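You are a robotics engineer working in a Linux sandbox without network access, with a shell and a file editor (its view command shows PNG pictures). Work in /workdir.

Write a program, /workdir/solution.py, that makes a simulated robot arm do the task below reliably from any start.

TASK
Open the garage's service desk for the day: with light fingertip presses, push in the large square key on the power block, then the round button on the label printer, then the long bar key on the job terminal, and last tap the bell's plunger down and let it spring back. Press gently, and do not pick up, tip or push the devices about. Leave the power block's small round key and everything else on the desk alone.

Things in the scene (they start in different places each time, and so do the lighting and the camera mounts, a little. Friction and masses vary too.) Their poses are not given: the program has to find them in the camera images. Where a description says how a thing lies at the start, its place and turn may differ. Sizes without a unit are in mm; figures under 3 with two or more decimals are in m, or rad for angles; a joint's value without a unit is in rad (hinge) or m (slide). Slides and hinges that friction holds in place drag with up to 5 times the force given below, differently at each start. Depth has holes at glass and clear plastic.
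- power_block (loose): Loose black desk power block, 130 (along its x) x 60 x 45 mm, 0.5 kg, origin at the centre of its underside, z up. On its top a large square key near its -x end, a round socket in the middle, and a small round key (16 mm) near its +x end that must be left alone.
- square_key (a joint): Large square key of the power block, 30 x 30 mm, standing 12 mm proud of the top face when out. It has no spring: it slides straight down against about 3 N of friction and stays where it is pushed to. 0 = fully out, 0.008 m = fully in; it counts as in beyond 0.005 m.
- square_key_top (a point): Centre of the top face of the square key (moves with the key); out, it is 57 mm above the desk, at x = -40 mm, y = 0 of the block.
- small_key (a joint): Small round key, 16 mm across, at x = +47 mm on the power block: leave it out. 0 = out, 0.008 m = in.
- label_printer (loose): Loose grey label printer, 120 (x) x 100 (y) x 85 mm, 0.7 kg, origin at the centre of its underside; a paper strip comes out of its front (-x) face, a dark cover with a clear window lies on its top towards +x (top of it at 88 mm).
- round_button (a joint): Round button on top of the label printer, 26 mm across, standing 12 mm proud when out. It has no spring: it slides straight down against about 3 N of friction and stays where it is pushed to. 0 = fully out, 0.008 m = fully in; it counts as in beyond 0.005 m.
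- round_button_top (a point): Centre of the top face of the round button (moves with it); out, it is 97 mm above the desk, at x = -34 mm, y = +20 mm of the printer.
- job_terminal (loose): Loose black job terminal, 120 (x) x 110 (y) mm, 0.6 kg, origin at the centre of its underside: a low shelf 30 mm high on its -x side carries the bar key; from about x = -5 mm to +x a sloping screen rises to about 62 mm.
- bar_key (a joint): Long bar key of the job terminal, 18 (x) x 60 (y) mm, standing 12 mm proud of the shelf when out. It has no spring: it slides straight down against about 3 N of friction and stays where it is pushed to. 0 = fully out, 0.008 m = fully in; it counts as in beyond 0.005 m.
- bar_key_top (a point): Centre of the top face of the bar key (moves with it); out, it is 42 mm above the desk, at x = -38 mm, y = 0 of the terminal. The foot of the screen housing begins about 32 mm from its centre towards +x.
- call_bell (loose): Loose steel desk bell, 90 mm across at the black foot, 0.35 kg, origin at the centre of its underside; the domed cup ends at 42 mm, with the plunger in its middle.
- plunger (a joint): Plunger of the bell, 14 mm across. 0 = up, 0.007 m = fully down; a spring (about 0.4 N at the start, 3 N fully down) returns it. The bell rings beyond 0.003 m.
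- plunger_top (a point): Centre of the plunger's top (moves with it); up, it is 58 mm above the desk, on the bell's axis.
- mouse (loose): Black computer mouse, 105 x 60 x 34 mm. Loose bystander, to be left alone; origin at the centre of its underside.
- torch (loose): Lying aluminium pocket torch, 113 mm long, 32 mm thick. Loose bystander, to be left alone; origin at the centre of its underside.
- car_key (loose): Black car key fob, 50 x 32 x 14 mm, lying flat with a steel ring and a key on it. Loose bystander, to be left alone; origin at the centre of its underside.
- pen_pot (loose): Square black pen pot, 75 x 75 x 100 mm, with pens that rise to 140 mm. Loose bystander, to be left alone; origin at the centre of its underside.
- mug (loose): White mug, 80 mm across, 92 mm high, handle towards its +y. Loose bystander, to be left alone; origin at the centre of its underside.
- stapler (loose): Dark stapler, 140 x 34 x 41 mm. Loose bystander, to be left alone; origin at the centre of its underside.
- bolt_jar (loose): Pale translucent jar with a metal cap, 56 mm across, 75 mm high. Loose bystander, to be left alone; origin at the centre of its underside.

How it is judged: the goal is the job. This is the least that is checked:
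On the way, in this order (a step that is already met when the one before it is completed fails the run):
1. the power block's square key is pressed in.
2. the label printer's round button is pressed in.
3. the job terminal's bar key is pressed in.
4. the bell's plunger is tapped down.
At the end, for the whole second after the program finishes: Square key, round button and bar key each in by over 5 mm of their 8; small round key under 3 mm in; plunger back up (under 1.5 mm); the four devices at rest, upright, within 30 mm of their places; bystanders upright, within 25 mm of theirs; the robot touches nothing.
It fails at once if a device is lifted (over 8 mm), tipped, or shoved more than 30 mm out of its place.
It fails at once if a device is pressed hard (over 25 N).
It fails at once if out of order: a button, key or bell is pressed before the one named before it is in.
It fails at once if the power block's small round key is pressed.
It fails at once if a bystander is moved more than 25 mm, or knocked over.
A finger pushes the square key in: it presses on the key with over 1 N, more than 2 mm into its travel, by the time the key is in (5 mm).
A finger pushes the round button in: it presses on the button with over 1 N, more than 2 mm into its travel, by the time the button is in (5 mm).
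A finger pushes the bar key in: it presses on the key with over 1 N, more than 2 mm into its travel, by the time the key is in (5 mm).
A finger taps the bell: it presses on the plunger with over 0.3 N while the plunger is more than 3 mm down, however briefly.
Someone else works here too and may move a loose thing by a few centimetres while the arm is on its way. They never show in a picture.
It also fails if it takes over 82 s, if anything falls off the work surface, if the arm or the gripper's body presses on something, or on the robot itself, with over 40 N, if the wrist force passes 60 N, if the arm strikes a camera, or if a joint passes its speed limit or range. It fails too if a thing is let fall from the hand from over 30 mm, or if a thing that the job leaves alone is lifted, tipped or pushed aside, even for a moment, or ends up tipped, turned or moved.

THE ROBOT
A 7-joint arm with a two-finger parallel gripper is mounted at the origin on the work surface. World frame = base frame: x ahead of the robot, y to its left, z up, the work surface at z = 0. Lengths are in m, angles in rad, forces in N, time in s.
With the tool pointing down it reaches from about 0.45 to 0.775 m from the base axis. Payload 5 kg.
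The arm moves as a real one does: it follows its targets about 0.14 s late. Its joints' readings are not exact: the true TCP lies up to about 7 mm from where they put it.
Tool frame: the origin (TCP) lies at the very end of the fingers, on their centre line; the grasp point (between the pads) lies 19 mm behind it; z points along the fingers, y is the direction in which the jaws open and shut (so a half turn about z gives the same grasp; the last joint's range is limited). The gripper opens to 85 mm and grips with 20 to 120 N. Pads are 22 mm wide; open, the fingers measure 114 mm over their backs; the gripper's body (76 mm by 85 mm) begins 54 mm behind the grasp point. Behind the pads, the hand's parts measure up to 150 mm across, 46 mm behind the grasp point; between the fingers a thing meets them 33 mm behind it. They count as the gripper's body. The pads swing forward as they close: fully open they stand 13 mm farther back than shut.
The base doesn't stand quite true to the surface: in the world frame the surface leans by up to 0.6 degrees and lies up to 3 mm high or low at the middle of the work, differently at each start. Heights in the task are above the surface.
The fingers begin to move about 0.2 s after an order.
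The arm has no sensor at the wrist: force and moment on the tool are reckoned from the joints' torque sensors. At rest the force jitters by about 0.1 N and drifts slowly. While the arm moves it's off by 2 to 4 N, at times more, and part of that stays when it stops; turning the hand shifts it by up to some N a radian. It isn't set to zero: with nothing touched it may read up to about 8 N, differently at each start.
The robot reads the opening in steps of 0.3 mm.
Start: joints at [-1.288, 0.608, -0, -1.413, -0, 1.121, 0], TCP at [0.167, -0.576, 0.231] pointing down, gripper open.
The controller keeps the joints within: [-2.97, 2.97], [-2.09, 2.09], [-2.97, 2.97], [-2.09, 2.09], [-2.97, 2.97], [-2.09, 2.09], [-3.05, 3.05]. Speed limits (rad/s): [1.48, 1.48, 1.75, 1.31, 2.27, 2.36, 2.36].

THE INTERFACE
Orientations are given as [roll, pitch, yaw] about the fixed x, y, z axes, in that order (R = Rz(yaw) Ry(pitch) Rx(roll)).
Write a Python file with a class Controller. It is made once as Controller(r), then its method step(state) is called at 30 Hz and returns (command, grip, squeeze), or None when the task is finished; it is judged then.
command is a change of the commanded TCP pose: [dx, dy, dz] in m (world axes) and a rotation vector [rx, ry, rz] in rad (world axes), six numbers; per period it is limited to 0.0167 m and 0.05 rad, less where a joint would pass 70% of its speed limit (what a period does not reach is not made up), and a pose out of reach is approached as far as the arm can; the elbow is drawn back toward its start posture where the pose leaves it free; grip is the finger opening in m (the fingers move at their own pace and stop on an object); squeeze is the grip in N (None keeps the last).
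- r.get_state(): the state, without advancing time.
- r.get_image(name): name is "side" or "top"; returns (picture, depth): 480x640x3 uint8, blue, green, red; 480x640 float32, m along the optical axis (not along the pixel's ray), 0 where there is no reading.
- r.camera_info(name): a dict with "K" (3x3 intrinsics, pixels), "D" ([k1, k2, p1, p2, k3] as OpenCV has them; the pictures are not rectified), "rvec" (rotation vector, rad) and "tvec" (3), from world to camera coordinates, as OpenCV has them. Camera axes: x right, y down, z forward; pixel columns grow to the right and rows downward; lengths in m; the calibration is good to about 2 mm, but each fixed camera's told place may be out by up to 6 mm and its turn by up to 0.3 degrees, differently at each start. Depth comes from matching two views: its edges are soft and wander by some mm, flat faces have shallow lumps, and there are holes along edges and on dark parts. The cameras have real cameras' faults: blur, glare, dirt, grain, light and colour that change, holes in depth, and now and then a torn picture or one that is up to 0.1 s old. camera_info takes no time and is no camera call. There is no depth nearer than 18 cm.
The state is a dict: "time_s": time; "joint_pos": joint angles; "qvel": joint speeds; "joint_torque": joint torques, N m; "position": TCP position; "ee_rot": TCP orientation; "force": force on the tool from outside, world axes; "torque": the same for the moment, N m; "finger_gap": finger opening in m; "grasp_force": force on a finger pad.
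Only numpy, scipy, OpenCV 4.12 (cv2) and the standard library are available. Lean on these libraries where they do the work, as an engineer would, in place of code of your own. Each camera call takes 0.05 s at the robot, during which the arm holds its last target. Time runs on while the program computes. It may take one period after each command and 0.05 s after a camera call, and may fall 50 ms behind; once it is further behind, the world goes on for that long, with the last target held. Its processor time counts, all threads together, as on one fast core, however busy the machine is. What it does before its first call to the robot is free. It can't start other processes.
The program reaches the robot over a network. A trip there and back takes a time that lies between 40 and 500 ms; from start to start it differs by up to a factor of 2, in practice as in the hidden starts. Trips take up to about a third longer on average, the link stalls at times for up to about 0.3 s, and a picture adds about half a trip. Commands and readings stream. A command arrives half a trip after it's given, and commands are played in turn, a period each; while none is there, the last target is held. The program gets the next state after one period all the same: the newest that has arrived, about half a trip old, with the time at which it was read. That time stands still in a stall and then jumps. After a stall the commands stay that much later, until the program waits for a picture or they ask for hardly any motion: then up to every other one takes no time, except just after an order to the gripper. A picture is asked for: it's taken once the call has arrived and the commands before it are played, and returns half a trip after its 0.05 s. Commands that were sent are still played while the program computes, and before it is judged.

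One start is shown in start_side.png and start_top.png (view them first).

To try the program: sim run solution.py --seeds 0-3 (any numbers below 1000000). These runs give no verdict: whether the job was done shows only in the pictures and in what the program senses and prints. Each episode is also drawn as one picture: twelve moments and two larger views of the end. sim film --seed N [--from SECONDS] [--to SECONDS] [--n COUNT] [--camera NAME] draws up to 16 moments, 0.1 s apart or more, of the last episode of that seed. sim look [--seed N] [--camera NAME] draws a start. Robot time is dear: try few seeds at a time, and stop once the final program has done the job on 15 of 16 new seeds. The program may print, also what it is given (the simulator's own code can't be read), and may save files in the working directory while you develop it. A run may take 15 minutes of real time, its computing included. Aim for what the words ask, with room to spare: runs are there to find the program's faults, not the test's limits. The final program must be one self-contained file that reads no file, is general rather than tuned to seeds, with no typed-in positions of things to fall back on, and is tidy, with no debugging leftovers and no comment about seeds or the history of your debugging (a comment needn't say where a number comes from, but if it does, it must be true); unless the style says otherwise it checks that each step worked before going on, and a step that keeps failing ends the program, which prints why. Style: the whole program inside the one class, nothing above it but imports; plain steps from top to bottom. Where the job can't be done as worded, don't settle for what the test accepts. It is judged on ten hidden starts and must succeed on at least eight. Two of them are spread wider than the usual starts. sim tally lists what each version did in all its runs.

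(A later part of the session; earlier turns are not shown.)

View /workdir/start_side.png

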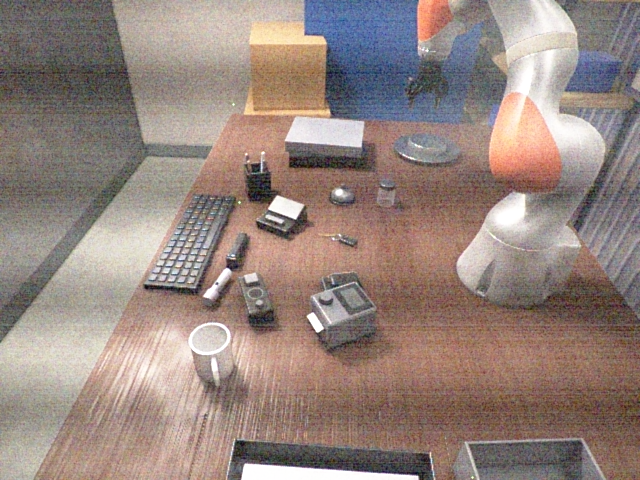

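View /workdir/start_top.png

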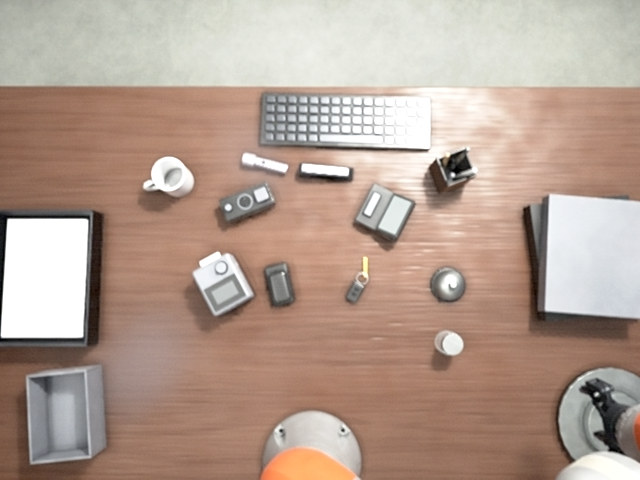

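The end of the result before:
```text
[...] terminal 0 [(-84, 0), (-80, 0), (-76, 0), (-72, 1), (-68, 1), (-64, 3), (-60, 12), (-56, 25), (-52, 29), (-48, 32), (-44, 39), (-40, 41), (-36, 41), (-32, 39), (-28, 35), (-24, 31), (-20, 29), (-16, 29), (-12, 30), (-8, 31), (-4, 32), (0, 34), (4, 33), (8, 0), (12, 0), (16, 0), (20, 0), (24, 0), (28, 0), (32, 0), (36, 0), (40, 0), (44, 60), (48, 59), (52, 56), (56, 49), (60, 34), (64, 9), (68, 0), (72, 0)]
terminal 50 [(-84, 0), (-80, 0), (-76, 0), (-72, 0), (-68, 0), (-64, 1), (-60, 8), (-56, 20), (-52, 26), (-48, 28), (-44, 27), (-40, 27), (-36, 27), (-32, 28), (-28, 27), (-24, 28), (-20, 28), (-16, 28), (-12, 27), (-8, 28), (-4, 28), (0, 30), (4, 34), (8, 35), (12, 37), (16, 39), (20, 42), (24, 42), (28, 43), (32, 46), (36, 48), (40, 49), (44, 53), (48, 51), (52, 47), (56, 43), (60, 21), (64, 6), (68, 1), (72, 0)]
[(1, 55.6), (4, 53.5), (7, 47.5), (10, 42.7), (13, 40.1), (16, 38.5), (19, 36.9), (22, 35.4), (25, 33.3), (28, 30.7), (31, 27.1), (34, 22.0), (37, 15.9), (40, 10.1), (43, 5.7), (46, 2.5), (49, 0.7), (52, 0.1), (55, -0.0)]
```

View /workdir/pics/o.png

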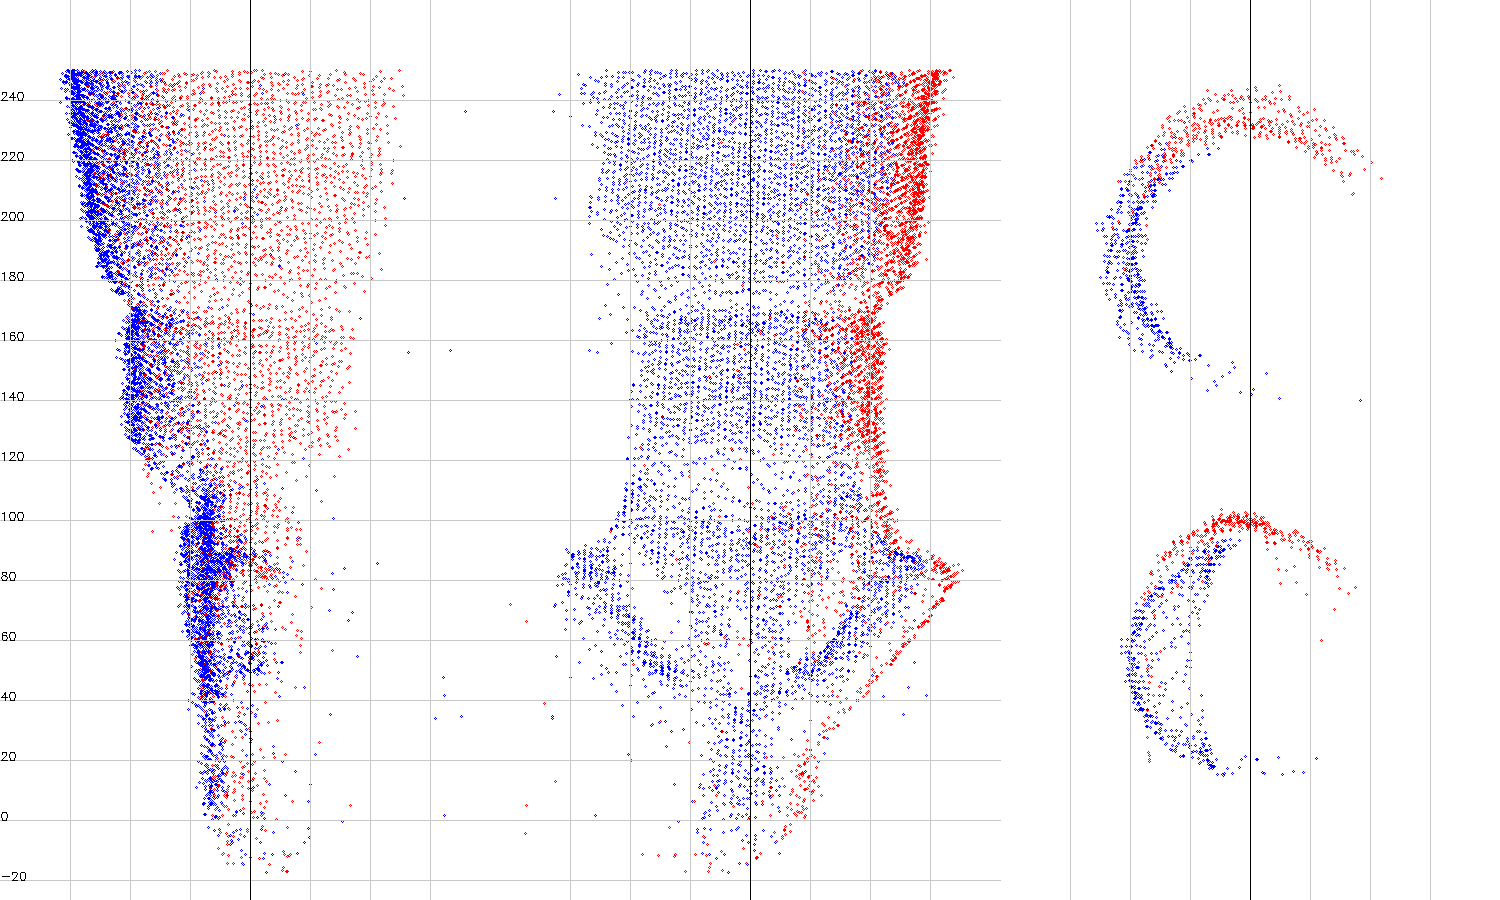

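```bash
cd /workdir; cat > solution.py <<'E'
from types import SimpleNamespace

import cv2
import numpy as np
from scipy.optimize import approx_fprime, least_squares
from scipy.spatial import ConvexHull
from scipy.spatial.transform import Rotation


class Controller:
    """Presses three keys and taps a bell with the shut fingertips.

    The top camera finds the devices. The side camera then sees the hand and the key in one
    picture, which cancels the errors of the camera mounts and of the arm. Touch gives the
    exact height from which a press is measured. Lengths are in m unless marked otherwise.
    """

    # Centre of the face to press, in its device's frame, in the order of the job.
    KEYS = {
        "power block": (-0.040, 0.0, 0.057),
        "label printer": (-0.034, 0.020, 0.097),
        "job terminal": (-0.038, 0.0, 0.042),
        "bell": (0.0, 0.0, 0.058),
    }
    PERIOD = 1 / 30
    ATTEMPTS = 4
    TRAVEL_HEIGHT = 0.19    # clears the pens, the tallest things on the desk
    HOVER = 0.040           # above the key, for the close look
    RUN_UP = 0.007          # above the key, where feeling for it starts
    SEARCH = 0.005          # below the key, where feeling for it ends
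    PUSH = 0.0071           # past first touch: the key is in, but short of its end stop
    FORCE_STEP = 1.5        # N; a sudden change of this size is a touch, not drift
    FORCE_LIMIT = 19.0      # N
    BLUR = 1.1

    class Failure(Exception):
        """The job cannot go on."""

    def __init__(self, r):
        self.robot = r
        self.shapes = self.build_shapes()
        self.cameras = {name: self.build_camera(name) for name in ("top", "side")}
        self.touched = {}       # device -> TCP height at first touch
        self.height_errors = []  # felt minus seen height of each key
        self.steps = self.job()

    def step(self, state):
        self.state = state
        try:
            return next(self.steps), 0.0, 60.0
        except StopIteration:
            print("The service desk is open.")
        except self.Failure as reason:
            print(f"Stopped: {reason}.")
        return None

    # ---------------------------------------------------------------- the job

    def job(self):
        self.read_pose()
        home, home_yaw = self.position.copy(), self.yaw
        scene = None
        for name in self.KEYS:
            for _ in range(self.ATTEMPTS):
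                if scene is None:
                    yield from self.travel(home, home_yaw)
                    scene, problem = self.survey()
                if scene is not None:
                    problem = yield from self.operate(name, scene)
                    yield from self.move([*self.position[:2], self.TRAVEL_HEIGHT])
                if problem is None:
                    break
                print(f"{name}: {problem}")
                scene = None
            else:
                raise self.Failure(f"gave up on the {name}: {problem}")
        yield from self.settle()

    def operate(self, name, scene):
        """Works one device. Returns None when done, or else what went wrong."""
        key = scene.keys[name]

        # Go above the key and check that nothing near it has been moved.
        yield from self.travel([key[0], key[1], self.TRAVEL_HEIGHT], self.roomiest_yaw(name, scene))
        if self.has_changed(scene, name, self.look("side", 1)):
            return "something near it has been moved"

        # Come close, and see where the fingertips really are.
        yield from self.move(key + [0, 0, self.HOVER])
        yield from self.settle()
        view = self.look("side", 2)
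        if self.has_changed(scene, name, view):
            return "something near it has been moved"
        hand_error = self.measure_hand(view, scene)
        if hand_error is None:
            return "the hand cannot be made out in the side picture"
        aim = key - hand_error

        # Line up just above the key, and press.
        yield from self.move([aim[0], aim[1], aim[2] + self.RUN_UP], speed=0.08)
        yield from self.settle()
        print('DBG', name, 'aim', aim.round(4), 'hand', hand_error.round(4), 't', self.state['time_s'])
        if name == "bell":
            return (yield from self.tap(aim[2] + np.mean(self.height_errors)))
        return (yield from self.press(name, aim[2]))

    # ---------------------------------------------------------------- pressing

    def press(self, name, seen_top):
        """Feels for the key, then pushes it a set distance past the first touch."""
        trace, touch = [], None
        deadline = self.state["time_s"] + 10
        while self.state["time_s"] < deadline:
            height, force = self.record(trace)
            if force - trace[0].force > self.FORCE_LIMIT:
                return "it resists too much"
            if touch is None:
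                if len(trace) > 7 and self.force_step(trace) > self.FORCE_STEP and height < seen_top + 0.004:
                    touch = trace[-4].height
                    if name not in self.touched:
                        self.touched[name] = touch
                        self.height_errors.append(touch - seen_top)
                elif height < seen_top - self.SEARCH + 0.0003:
                    return "no key was felt"
            elif self.force_step(trace) < -self.FORCE_STEP:
                return "the finger slipped off the key"
            floor = seen_top - self.SEARCH if touch is None else self.touched[name] - self.PUSH
            if touch is not None and self.position[2] <= floor + 1e-6 and height < floor + 0.0010 and self.is_still(trace):
                print('DBG touch', touch - seen_top, 'depth', touch - height, 'force', force - trace[0].force, self.state['time_s'])
                return None
            yield self.lower(max(floor, height - 0.003), 0.004)
        return "the key did not go in"

    def tap(self, top):
        """Pushes the plunger down until its stop is felt; its spring is too weak to feel."""
        trace = []
        deadline = self.state["time_s"] + 15
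        while self.state["time_s"] < deadline:
            height, force = self.record(trace)
            recent = [reading.force for reading in trace if reading.height < height + 0.0005]
            if force - min(recent) > 2.0 and len(trace) > 7:
                print('DBG bell stop', top - height, force - trace[0].force, self.state['time_s'])
                return None if height < top - 0.004 else "the finger met something above the plunger's stop"
            if height < top - 0.0105:
                break
            if self.position[2] > top - 0.004 + 1e-6:
                yield self.lower(max(top - 0.004, height - 0.003), 0.006)
            else:
                yield self.lower(height - 0.0006, 0.0012)
        return "the plunger was not felt"

    def record(self, trace):
        """Adds the newest reading to the trace, and returns its height and upward force."""
        time, height, force = self.state["time_s"], self.state["position"][2], self.state["force"][2]
        if not trace or time > trace[-1].time:
            trace.append(SimpleNamespace(time=time, height=height, force=force))
        return height, force

    @staticmethod
    def force_step(trace):
        """The lasting change of force between the last three readings and those just before."""
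        forces = np.array([reading.force for reading in trace[-8:]])
        changes = forces[-3:] - np.median(forces[:-3])
        return changes[np.argmin(abs(changes))]

    @staticmethod
    def is_still(trace):
        return abs(trace[-1].height - trace[-4].height) < 0.0001

    def lower(self, floor, speed):
        """One period's command straight down, no farther than the floor."""
        drop = np.clip(self.position[2] - floor, 0, speed * self.PERIOD)
        self.position[2] -= drop
        return np.array([0, 0, -drop, 0, 0, 0])

    # ---------------------------------------------------------------- moving

    def read_pose(self):
        """Takes the pose of the resting arm as the commanded one."""
        self.position = np.array(self.state["position"])
        self.yaw = self.state["ee_rot"][2]

    def move(self, goal, yaw=None, speed=0.3):
        """Sends a smooth move, swinging about the base, with the tool pointing down."""
        def polar(point, turn):
            return np.array([np.hypot(point[0], point[1]), np.arctan2(point[1], point[0]), point[2], turn])

        start = polar(self.position, self.yaw)
        span = polar(goal, self.yaw if yaw is None else yaw) - start
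        outer = max(start[0], start[0] + span[0])
        length = np.linalg.norm(span[:3] * [1, outer, 1])
        duration = max(length / speed, abs(span[0]) / 0.15, abs(span[3]) / 0.85, abs(span[3] - span[1]) / 1.0, 0.4)
        count = int(duration / self.PERIOD)
        for share in (1 - np.cos(np.linspace(0, np.pi, count + 1)[1:])) / 2:
            radius, bearing, height, turn = start + share * span
            point = np.array([radius * np.cos(bearing), radius * np.sin(bearing), height])
            command = np.array([*(point - self.position), 0, 0, turn - self.yaw])
            self.position, self.yaw = point, turn
            yield command

    def settle(self):
        """Waits until the arm has arrived, making up any motion that the controller dropped."""
        for _ in range(3):
            deadline = self.state["time_s"] + 1.5
            while self.state["time_s"] < deadline:
                if np.linalg.norm(self.state["position"] - self.position) < 0.0004:
                    return
                yield np.zeros(6)
            goal, yaw = self.position, self.yaw
            print('DBG resync', self.state['position'] - goal, self.state['ee_rot'], yaw)
            self.read_pose()
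            yield from self.move(goal, yaw, speed=0.1)
        raise self.Failure(f"the arm cannot reach {self.position.round(3)}")

    def travel(self, goal, yaw):
        if np.linalg.norm(goal - self.position) > 0.001:
            yield from self.move(goal, yaw)
            yield from self.settle()

    def roomiest_yaw(self, name, scene):
        """The turn of the hand that keeps it clear of whatever stands near the key."""
        key = scene.keys[name]
        points = scene.top_points - [key[0], key[1], self.KEYS[name][2] - self.PUSH]
        points = points[(np.hypot(points[:, 0], points[:, 1]) < 0.13) & (points[:, 2] > 0.020)]
        levels = [0.0, 0.030, 0.070, 0.100, 0.120]
        half_x = np.interp(points[:, 2], levels, [0.011, 0.014, 0.020, 0.020, 0.040])
        half_y = np.interp(points[:, 2], levels, [0.013, 0.018, 0.066, 0.066, 0.066])
        bearing = np.arctan2(key[1], key[0])

        def merit(yaw):
            x, y, _ = abs(Rotation.from_euler("z", -yaw).apply(points)).T
            room = np.min(np.maximum(x - half_x, y - half_y), initial=0.05)
            return room - 0.005 * abs(yaw - bearing)

        return max(bearing + np.radians(np.arange(-90, 91, 15)), key=merit)

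    # ---------------------------------------------------------------- seeing

    def look(self, name, count):
        """The mean of a few depth pictures, NaN where none has a reading."""
        frames = np.array([self.robot.get_image(name)[1] for _ in range(count)])
        readings = (frames > 0).sum(axis=0)
        depth = np.where(readings > 0, frames.sum(axis=0) / np.maximum(readings, 1), np.nan)
        camera = self.cameras[name]
        points = camera.origin + camera.rays * depth[..., None]
        return SimpleNamespace(camera=camera, depth=depth, points=points)

    def survey(self):
        """Finds the keys in the side camera's frame. Returns (scene, None) or (None, problem)."""
        top, side = self.look("top", 3), self.look("side", 3)
        top.desk, side.desk = self.fit_desk(top), self.fit_desk(side)
        points = top.points[np.isfinite(top.depth)]
        points[:, 2] -= self.desk_height(top.desk, points)

        seen_from_top, seen_from_side = {}, {}
        for name in self.KEYS:
            fits = [self.fit_device(name, top, guess) for guess in self.guess_poses(name, points)]
            pairs = [(fit, self.fit_device(name, side, fit.pose)) for fit in fits]
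            seen_from_top[name], seen_from_side[name] = min(pairs, key=lambda p: p[0].cost + p[1].cost)
            self.dbg = getattr(self, 'dbg', {}); self.dbg[name] = pairs
            if seen_from_top[name].match < 0.6:
                return None, f"the {name} cannot be made out in the top picture"

        # The shift between the cameras places the devices that the side camera sees badly.
        clear = [name for name in self.KEYS if seen_from_side[name].match > 0.6]
        if not clear:
            return None, "no device can be made out in the side picture"
        shift = np.median([seen_from_side[name].key - seen_from_top[name].key for name in clear], axis=0)
        keys = {name: seen_from_side[name].key if name in clear else seen_from_top[name].key + shift
                for name in self.KEYS}
        return SimpleNamespace(keys=keys, side=side, fits=seen_from_side, top_points=points + [shift[0], shift[1], 0]), None

    @staticmethod
    def fit_desk(view):
        """The desk's plane as (a, b, c) in z = a x + b y + c."""
        x, y, z = view.points[::3, ::3].reshape(-1, 3).T
        near = (x > 0.25) & (x < 0.8) & (abs(y) < 0.5) & (abs(z) < 0.035)
        terms, z = np.column_stack([x[near], y[near], np.ones(near.sum())]), z[near]
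        desk = np.array([0, 0, np.median(z)])
        for band in (0.015, 0.010, 0.007, 0.007):
            on_desk = abs(terms @ desk - z) < band
            desk = np.linalg.lstsq(terms[on_desk], z[on_desk], rcond=None)[0]
        return desk

    @staticmethod
    def desk_height(desk, points):
        return points[..., 0] * desk[0] + points[..., 1] * desk[1] + desk[2]

    def guess_poses(self, name, points):
        """Slides the device's relief over a map of the desk. Returns the likely (x, y, yaw)."""
        cell, corner, size = 0.004, np.array([0.15, -0.68]), (180, 340)
        index = np.round((points[:, :2] - corner) / cell).astype(int)
        inside = ((index >= 0) & (index < size)).all(axis=1)
        relief = np.full(size, -1, np.float32)
        np.maximum.at(relief, tuple(index[inside].T), points[inside, 2].astype(np.float32))
        known = (relief > -1).astype(np.float32)
        relief = np.clip(relief, 0, 0.12)

        def slide(image, kernel):
            return cv2.filter2D(image, -1, kernel, borderType=cv2.BORDER_CONSTANT)

        x, y = np.mgrid[-23:24, -23:24] * cell
        eye = np.array([0, 0, 10.0])
        rays = (np.dstack([x, y, 0 * x]) - eye) / eye[2]
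        guesses = []
        for yaw in np.radians([0] if name == "bell" else np.arange(0, 360, 10)):
            depth = self.render(name, Rotation.from_euler("z", yaw), np.zeros(3), eye, rays)
            model = np.maximum(eye[2] - depth, 0).astype(np.float32)
            mask = cv2.dilate((model > 0).astype(np.float32), cv2.getStructuringElement(cv2.MORPH_ELLIPSE, (7, 7)))
            model = cv2.GaussianBlur(model, (0, 0), 0.8) * mask
            count = slide(known, mask)
            squares = slide(relief ** 2, mask) - 2 * slide(relief, model) + slide(known, model ** 2)
            error = np.where(count > 0.4 * mask.sum(), squares / np.maximum(count, 1), np.inf)
            best = np.unravel_index(error.argmin(), size)
            guesses.append((error[best], np.array([*(corner + cell * np.array(best)), yaw])))

        # A box fits nearly as well turned about, so rival turns are kept for the fine fit.
        guesses.sort(key=lambda guess: guess[0])
        poses = []
        for error, pose in guesses:
            if error < 2 * guesses[0][0] and all(np.cos(pose[2] - other[2]) < 0.5 for other in poses):
                poses.append(pose)
        return poses

    def fit_device(self, name, view, guess):
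        """Refines a device's (x, y, yaw) on the desk, and gives the place of its key."""
        normal = np.array([-view.desk[0], -view.desk[1], 1])
        lean = Rotation.from_rotvec([view.desk[1], -view.desk[0], 0])
        rotation = lean * Rotation.from_euler("z", guess[2])
        position = np.array([guess[0], guess[1], self.desk_height(view.desk, guess)])
        bare_desk = (view.desk[2] - view.camera.origin @ normal) / (view.camera.rays @ normal)
        fit = self.fit_shape(name, view, rotation, position, bare_desk)
        fit.pose = np.array([*fit.position[:2], guess[2] + fit.turn])
        fit.key = fit.position + fit.rotation.apply(self.KEYS[name])
        return fit

    def measure_hand(self, view, scene):
        """Where the side camera sees the fingertips, less where the arm says they are."""
        fit = self.fit_shape("hand", view, Rotation.from_euler("z", self.yaw), self.position, scene.side.depth)
        error = fit.position - self.position
        print('DBG hand match', fit.match)
        return error if fit.match > 0.5 and np.linalg.norm(error) < 0.025 else None

    def fit_shape(self, name, view, rotation, position, background):
        """Shifts and turns a shape until its drawn depth agrees with the measured one."""
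        camera = view.camera
        window = self.window(name, rotation, position, camera)
        rays, measured, background = camera.rays[window], view.depth[window], background[window]
        background = np.where(np.isnan(background), np.nanmedian(background), background)
        valid = np.isfinite(measured)
        lever = 1e9 if name in ("hand", "bell") else 0.05   # turns are reckoned as arcs at this radius

        def posed(change):
            return Rotation.from_euler("z", change[3] / lever) * rotation, position + change[:3]

        def draw(change):
            return self.render(name, *posed(change), camera.origin, rays)

        def residuals(change):
            drawn = cv2.GaussianBlur(np.minimum(draw(change), background), (0, 0), self.BLUR)
            return (drawn - measured)[valid]

        def jacobian(change):
            return (approx_fprime(change, residuals, 0.0015) + approx_fprime(change, residuals, -0.0015)) / 2

        change = np.zeros(4)
        for noise in (0.012, 0.004):
            result = least_squares(residuals, change, jacobian, loss="cauchy", f_scale=noise, x_scale=0.005, max_nfev=5)
            change = result.x
        on_shape = np.isfinite(draw(change))[valid]
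        match = (abs(result.fun[on_shape]) < 0.010).sum() / max(on_shape.sum(), 1)
        rotation_, position_ = posed(change)
        res = np.full(valid.shape, np.nan); res[valid] = result.fun
        return SimpleNamespace(rotation=rotation_, position=position_, turn=change[3] / lever,
                               cost=result.cost, match=match, res=res)

    def has_changed(self, scene, name, view):
        """Whether anything near the key, other than the hand, differs from the survey."""
        camera, key = view.camera, scene.keys[name]
        points = camera.origin + camera.rays * np.minimum(view.depth, scene.side.depth)[..., None]
        near = (np.linalg.norm(points[..., :2] - key[:2], axis=-1) < 0.13) & (points[..., 2] < 0.15)
        changed = near & (abs(view.depth - scene.side.depth) > 0.018)

        rotation = Rotation.from_euler("z", self.yaw)
        window = self.window("hand", rotation, self.position, camera)
        hand = np.isfinite(self.render("hand", rotation, self.position, camera.origin, camera.rays[window]))
        changed[window] &= cv2.dilate(hand.astype(np.uint8), np.ones((19, 19))) == 0
        n = cv2.morphologyEx(changed.astype(np.uint8), cv2.MORPH_OPEN, np.ones((3, 3))).sum()
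        print('DBG changed', n)
        return n > 25

    # ---------------------------------------------------------------- models

    def build_camera(self, name):
        """The camera's place, and for each pixel the world ray that advances 1 m in depth."""
        info = self.robot.camera_info(name)
        rotation = Rotation.from_rotvec(info["rvec"]).inv()
        pixels = np.mgrid[:640, :480].T.reshape(-1, 1, 2).astype(float)
        rays = cv2.convertPointsToHomogeneous(cv2.undistortPoints(pixels, info["K"], info["D"]))
        return SimpleNamespace(info=info, origin=-rotation.apply(info["tvec"]),
                               rays=rotation.apply(rays[:, 0]).reshape(480, 640, 3))

    @staticmethod
    def build_shapes():
        """Each shape as convex parts, each part the hull of level outlines given in mm."""
        def oblong(length, width, heights, x=0, y=0):
            return [(x + i * length / 2, y + j * width / 2, z) for i in (-1, 1) for j in (-1, 1) for z in heights]

        def circle(diameter, heights, x=0, y=0):
            return [(x + diameter / 2 * np.cos(a), y + diameter / 2 * np.sin(a), z)
                    for a in np.radians(np.arange(0, 360, 20)) for z in heights]

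        outlines = {
            "power block": [oblong(130, 60, (0, 45)), oblong(30, 30, (45, 57), x=-40), circle(16, (45, 57), x=47)],
            "label printer": [oblong(120, 100, (0, 85)), circle(26, (85, 97), x=-34, y=20),
                              oblong(2, 52, (54, 56), x=-60) + oblong(2, 52, (46, 48), x=-77)],
            "job terminal": [oblong(120, 110, (0, 30)), oblong(18, 60, (30, 42), x=-38),
                             oblong(60, 104, (30, 32), x=25) + oblong(2, 104, (62,), x=50)],
            "bell": [circle(90, (0, 7)), circle(14, (42, 58)),
                     circle(80, (7,)) + circle(72, (21,)) + circle(54, (33,)) + circle(28, (40,)) + circle(8, (42,))],
            "hand": [oblong(22, 16, (0,)) + oblong(22, 26, (10, 38)),
                     oblong(26, 30, (36,)) + oblong(26, 126, (80, 88)) + oblong(26, 80, (100,)),
                     oblong(30, 80, (100,)) + circle(76, (130, 172)),
                     circle(88, (174,)) + circle(102, (190,)) + circle(110, (220,))],
        }
        return {name: SimpleNamespace(corners=np.vstack(parts) / 1000,
                                      faces=[np.unique(ConvexHull(np.array(part) / 1000).equations.round(7), axis=0)
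                                             for part in parts])
                for name, parts in outlines.items()}

    def window(self, name, rotation, position, camera):
        """The part of the picture that holds a shape, with a margin."""
        info, corners = camera.info, rotation.apply(self.shapes[name].corners) + position
        pixels = cv2.projectPoints(corners, info["rvec"], info["tvec"], info["K"], info["D"])[0][:, 0]
        left, upper = np.clip(pixels.min(axis=0) - 10, 0, (630, 470)).astype(int)
        right, lower = np.clip(pixels.max(axis=0) + 11, 10, (640, 480)).astype(int)
        return np.s_[upper:lower, left:right]

    def render(self, name, rotation, position, eye, rays):
        """The depth at which each ray from the eye meets the posed shape; inf where it misses."""
        nearness = np.zeros(rays.shape[0] * rays.shape[1], np.float32)   # 1 / depth
        directions = rays.reshape(-1, 3).T.astype(np.float32)
        for faces in self.shapes[name].faces:
            normals = rotation.apply(faces[:, :3])
            distances = normals @ (position - eye) - faces[:, 3]
            planes = (normals / distances[:, None]).astype(np.float32)
            entry = (planes[distances < 0] @ directions).min(axis=0)
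            leave = (planes[distances > 0] @ directions).max(axis=0)
            nearness = np.maximum(nearness, np.where(entry > leave, entry, 0))
        with np.errstate(divide="ignore"):
            return 1 / nearness.reshape(rays.shape[:2]).astype(float)
E
cat > off.py <<'E'
import os;os.environ['OMP_NUM_THREADS']=os.environ['OPENBLAS_NUM_THREADS']='1'
import pickle,glob,time,sys,numpy as np,cv2
cv2.setNumThreads(1)
from solution import Controller
np.set_printoptions(precision=1,suppress=True,linewidth=200)
class R:
    def __init__(s,d):s.d=d;s.i={'top':0,'side':0}
    def camera_info(s,n):return s.d['info'][n]
    def get_image(s,n):s.i[n]+=1;return s.d[n][(s.i[n]-1)%len(s.d[n])]
def tile(res,S=200):
    c=cv2.applyColorMap(np.clip(np.nan_to_num(res)/.02*128+128,0,255).astype(np.uint8),cv2.COLORMAP_JET);c[np.isnan(res)]=255
    return cv2.resize(c,(S,S),interpolation=0)
def one(f):
    d=pickle.load(open(f,'rb'));c=Controller(R(d));t=time.process_time();sc,p=c.survey();s='%s %.1fs %s'%(f,time.process_time()-t,p);row=[];D=[]
    for n,pairs in c.dbg.items():
        pairs=sorted(pairs,key=lambda p:p[0].cost+p[1].cost);a,b=pairs[0];D.append((b.key-a.key)*1e3)
        s+='\n   %-14s match %.2f %.2f d %s dz %.1f %.1f dyaw %.1f '%(n,a.match,b.match,D[-1],1e3*(a.position[2]-c.desk_height(c.fit_desk(c.look('top',3)),a.position)),1e3*(b.position[2]-c.desk_height(sc.side.desk,b.position)),np.degrees(b.pose[2]-a.pose[2]))+' '.join('(%.2f %.2f)'%(q[0].cost/a.cost,q[1].cost/b.cost) for q in pairs[1:])
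        row+=[tile(a.res,180),tile(b.res,180)]
    return s,np.hstack(row),np.array(D)
if __name__=='__main__':
    from multiprocessing import Pool
    o=Pool(4).map(one,sorted(glob.glob('data/g*.pkl')))
    for e in o:print(e[0])
    D=np.array([e[2]-np.median(e[2],0) for e in o]);print(D.mean(0),D.std(0))
    cv2.imwrite('pics/o.png',np.vstack([e[1] for e in o[:9]]))
E
python3 off.py
```

View /workdir/pics/o.png

```text
data/g000.pkl 1.7s None
   power block    match 0.96 0.96 d [0.6 5.1 1.5] dz -0.1 -0.3 dyaw -1.4 (1.24 1.38)
   label printer  match 0.91 0.93 d [-0.8  5.6  1.3] dz -1.8 -2.9 dyaw -1.7 (1.50 1.22)
   job terminal   match 0.99 0.90 d [0.4 5.4 1.5] dz 0.2 -1.0 dyaw 0.0 (3.84 1.79)
   bell           match 1.00 1.00 d [-0.1  4.6  1.3] dz 0.8 0.7 dyaw 0.0 
data/g001.pkl 1.6s None
   power block    match 0.96 0.97 d [ 1.6  7.9 -6. ] dz -1.7 -2.0 dyaw 1.3 (1.23 1.17)
   label printer  match 0.89 0.92 d [ 1.4  6.5 -6.3] dz -1.4 -1.7 dyaw 1.3 
   job terminal   match 0.96 0.91 d [ 0.8  7.4 -9.3] dz 0.8 -2.2 dyaw -0.2 
   bell           match 1.00 1.00 d [ 1.8  5.4 -5.4] dz -0.7 -0.2 dyaw 0.0 
data/g002.pkl 1.6s None
   power block    match 0.98 0.96 d [-7.7 -1.3 -6.4] dz -1.4 -2.0 dyaw 0.3 (1.15 1.10)
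   label printer  match 0.88 0.95 d [-5.7 -0.4 -5.5] dz -1.2 -2.0 dyaw 0.9 (1.16 1.16)
   job terminal   match 0.97 0.95 d [-5.9  1.3 -7.3] dz -0.1 -1.7 dyaw -0.0 
   bell           match 1.00 0.99 d [-5.  -1.9 -3.1] dz -0.2 1.7 dyaw 0.0 
data/g003.pkl 1.7s None
   power block    match 0.99 0.95 d [ 5.1 -7.9 -6.2] dz -0.9 -0.8 dyaw -0.2 (1.28 1.22)
   label printer  match 0.91 0.95 d [  3.9 -11.1  -3.3] dz -2.0 -1.8 dyaw 1.2 (1.52 1.15)
   job terminal   match 0.97 0.97 d [  3.3 -10.6  -6.1] dz -0.1 -1.2 dyaw 1.4 
   bell           match 1.00 0.95 d [  2.8 -10.9  -4. ] dz 0.8 -1.8 dyaw 0.0 
data/g10384.pkl 1.6s None
   power block    match 0.99 0.97 d [ 5.2 -2.4 -2.1] dz -0.9 -2.2 dyaw -2.5 (1.27 1.07)
   label printer  match 0.90 0.94 d [-0.  -2.8  1.5] dz -1.8 0.0 dyaw -1.4 
   job terminal   match 0.98 0.99 d [ 1.6 -3.1 -1. ] dz 0.6 -0.5 dyaw 1.1 (4.89 5.98)
   bell           match 1.00 0.36 d [-4.5 90.8 54.5] dz 0.8 54.7 dyaw 0.0 
data/g122.pkl 1.6s None
   power block    match 0.98 0.97 d [ 6.9 -4.4  6.9] dz -0.8 0.1 dyaw -1.4 (1.28 1.13)
   label printer  match 0.95 0.89 d [ 6.4 -8.8  4.8] dz -0.8 -1.8 dyaw 0.7 (1.47 1.00)
   job terminal   match 0.98 0.97 d [ 7.6 -5.1  3.2] dz 0.1 -0.6 dyaw -1.3 
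   bell           match 1.00 0.99 d [ 4.2 -5.9  4.5] dz 0.3 -0.2 dyaw 0.0 
data/g12985.pkl 1.6s None
   power block    match 0.94 0.94 d [ 2.5  1.2 -1.2] dz -1.3 -1.7 dyaw 1.8 (1.14 1.17)
   label printer  match 0.93 0.95 d [ 4.6  3.1 -1.3] dz -1.2 -1.5 dyaw -0.1 (1.36 1.07)
   job terminal   match 0.98 0.95 d [ 2.   2.9 -0.1] dz 0.3 0.4 dyaw 0.3 
   bell           match 1.00 0.97 d [ 4.5  1.5 -0.2] dz -0.9 -0.9 dyaw 0.0 
data/g20483.pkl 1.7s None
   power block    match 0.96 0.98 d [1.3 3.3 6.4] dz -0.8 -0.5 dyaw -1.1 (1.20 1.15)
   label printer  match 0.89 0.89 d [0.4 1.8 5.2] dz -1.3 -1.1 dyaw -0.3 (1.37 1.16)
   job terminal   match 0.94 0.96 d [5.  2.8 6. ] dz 1.3 -0.9 dyaw 0.4 (2.57 3.92)
   bell           match 1.00 0.98 d [0.8 2.6 5.5] dz 0.1 -0.5 dyaw -0.0 
data/g21555.pkl 1.6s None
   power block    match 0.98 0.97 d [ 1.3 -3.5  6.1] dz -1.0 -0.9 dyaw -1.0 (1.36 1.31)
   label printer  match 0.96 0.94 d [ 3.1 -5.   5.2] dz 0.3 -1.5 dyaw 1.1 (1.62 1.14)
   job terminal   match 0.98 0.93 d [ 2.  -4.6  5.4] dz 0.5 -1.9 dyaw 1.7 
   bell           match 1.00 0.98 d [ 3.6 -6.1  7.1] dz 0.0 0.7 dyaw 0.0 
data/g243.pkl 1.6s None
   power block    match 0.97 0.98 d [ -5.2   1.8 -11.5] dz -1.1 -0.8 dyaw 1.4 (1.17 1.40)
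   label printer  match 0.90 0.93 d [ -2.8   1.8 -13.1] dz -1.5 -1.8 dyaw -0.2 (1.13 1.08)
   job terminal   match 0.98 0.97 d [ -2.4  -0.5 -14.9] dz 0.3 -0.2 dyaw 1.5 
   bell           match 1.00 0.98 d [ -3.9   0.9 -14.4] dz 1.0 0.3 dyaw 0.0 
data/g2771.pkl 1.6s None
   power block    match 0.99 0.99 d [-6.2 -0.6 -1.4] dz -1.0 -0.4 dyaw -0.4 (1.13 1.15)
   label printer  match 0.92 0.93 d [-5.3 -2.4 -4.1] dz -0.8 -2.7 dyaw -0.9 
   job terminal   match 0.96 0.97 d [-7.5 -3.1 -4.1] dz -0.8 -1.3 dyaw -1.2 
   bell           match 1.00 0.97 d [-6.5 -4.4 -1.3] dz -1.7 -0.3 dyaw 0.0 
data/g29739.pkl 1.5s None
   power block    match 0.98 0.98 d [ 5.5 -4.  -3.6] dz 0.2 -0.9 dyaw -0.1 (1.18 1.19)
   label printer  match 0.91 0.95 d [ 4.5 -6.3 -0.9] dz -1.3 0.1 dyaw 1.3 (1.21 1.04)
   job terminal   match 0.96 0.97 d [ 4.6 -3.8 -4.1] dz 0.6 -0.5 dyaw 0.6 
   bell           match 1.00 0.11 d [ 5.1 13.6  8. ] dz 0.6 10.7 dyaw 0.0 
data/g31601.pkl 1.6s None
   power block    match 0.99 0.91 d [1.3 7.1 0.4] dz 0.3 -1.5 dyaw -0.9 (1.20 1.06)
   label printer  match 0.89 0.95 d [1.9 6.4 2.2] dz -0.6 -1.1 dyaw 2.3 (1.21 1.16)
   job terminal   match 0.97 0.96 d [ 0.9 10.6 -0.3] dz 0.4 -0.4 dyaw -2.4 
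   bell           match 1.00 0.99 d [2.7 8.  2.3] dz -0.4 -0.8 dyaw 0.0 
data/g37329.pkl 1.5s None
   power block    match 0.96 0.96 d [-1.9  4.7  2. ] dz -0.4 -1.1 dyaw 0.5 (1.13 1.12)
   label printer  match 0.96 0.93 d [-1.1  6.4  0.3] dz -0.4 -3.0 dyaw 1.5 (1.37 1.03)
   job terminal   match 0.97 0.98 d [-1.5  5.9  1.3] dz 0.5 -1.0 dyaw 0.5 
   bell           match 1.00 0.94 d [ 0.3  3.9 -0.5] dz 1.8 -1.6 dyaw 0.0 
data/g3803.pkl 1.7s None
   power block    match 0.99 0.88 d [-2.5  1.8 -2.6] dz -1.7 -1.3 dyaw -0.4 (1.06 1.04)
   label printer  match 0.86 0.92 d [-2.5  2.2 -2.2] dz -1.7 -0.7 dyaw 2.0 (1.09 1.13)
   job terminal   match 0.97 0.96 d [-5.3  2.4 -5.4] dz 1.8 -1.1 dyaw 0.5 
   bell           match 1.00 0.99 d [-2.6  0.8 -2.4] dz 0.1 -0.8 dyaw 0.0 
data/g3807.pkl 1.7s None
   power block    match 0.96 0.92 d [13.   2.3  1.9] dz 0.4 -1.9 dyaw -1.6 (1.20 1.08)
   label printer  match 0.91 0.94 d [13.3  3.7  4.2] dz -0.9 -1.4 dyaw 1.9 (1.27 1.10)
   job terminal   match 0.97 0.94 d [11.7  2.6  4.3] dz 0.7 0.1 dyaw -0.0 
   bell           match 1.00 0.91 d [14.7  2.7  2.1] dz 1.6 -0.3 dyaw 0.0 
data/g42268.pkl 1.7s None
   power block    match 0.96 0.69 d [0.  1.  4.6] dz -0.2 -0.3 dyaw -2.1 (1.23 1.04)
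   label printer  match 0.92 0.94 d [-3.9 -2.8  3.6] dz -0.6 -1.3 dyaw -0.9 (1.54 1.13)
   job terminal   match 0.94 0.92 d [-3.4 -0.9  3.5] dz 0.5 -2.2 dyaw 1.2 (3.80 6.12)
   bell           match 1.00 1.00 d [-4.8 -5.7  4.8] dz 0.1 1.5 dyaw 0.0 
data/g7790.pkl 1.6s None
   power block    match 0.98 0.96 d [ 4.7 -0.  -0.6] dz -0.7 -0.6 dyaw -0.7 (1.34 1.12)
   label printer  match 0.91 0.95 d [ 5.1 -0.6 -2.1] dz -0.7 -1.6 dyaw -0.5 (1.29 1.14)
   job terminal   match 0.96 0.95 d [ 4.9  2.  -2.1] dz -0.4 -0.8 dyaw -0.5 
   bell           match 1.00 0.97 d [ 4.5 -1.5  0. ] dz -0.2 0.7 dyaw 0.0 
data/g7838.pkl 1.6s None
   power block    match 0.97 0.97 d [ 9.8 -1.9 -2.6] dz -0.8 -1.3 dyaw -0.3 (1.25 1.17)
   label printer  match 0.91 0.93 d [11.5 -3.4  0. ] dz -2.5 0.4 dyaw 2.3 (1.34 1.04)
   job terminal   match 0.99 0.97 d [ 9.8 -1.1 -0.6] dz -0.5 -0.1 dyaw 2.4 
   bell           match 1.00 0.99 d [ 9.5 -0.1 -0.8] dz -1.1 -0.5 dyaw 0.0 
data/g9504.pkl 1.5s None
   power block    match 0.97 0.95 d [-2.9  3.6  0.9] dz -0.9 -1.1 dyaw 1.3 (1.12 1.06)
   label printer  match 0.91 0.93 d [-0.7  3.7  1.4] dz -1.6 -0.8 dyaw -0.5 (1.45 1.26)
   job terminal   match 0.97 0.98 d [-1.4  4.5  0.3] dz -0.8 -1.3 dyaw -1.3 
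   bell           match 1.00 0.95 d [0.3 4.3 2.3] dz -1.0 0.3 dyaw 0.0 
[[ 0.1  0.4 -0. ]
 [ 0.2 -0.4  0.2]
 [-0.1  0.5 -0.8]
 [-0.1  4.9  3.6]] [[ 1.6  1.1  1.2]
 [ 0.6  1.1  0.8]
 [ 1.3  1.   1.1]
 [ 1.5 20.7 11.8]]
```

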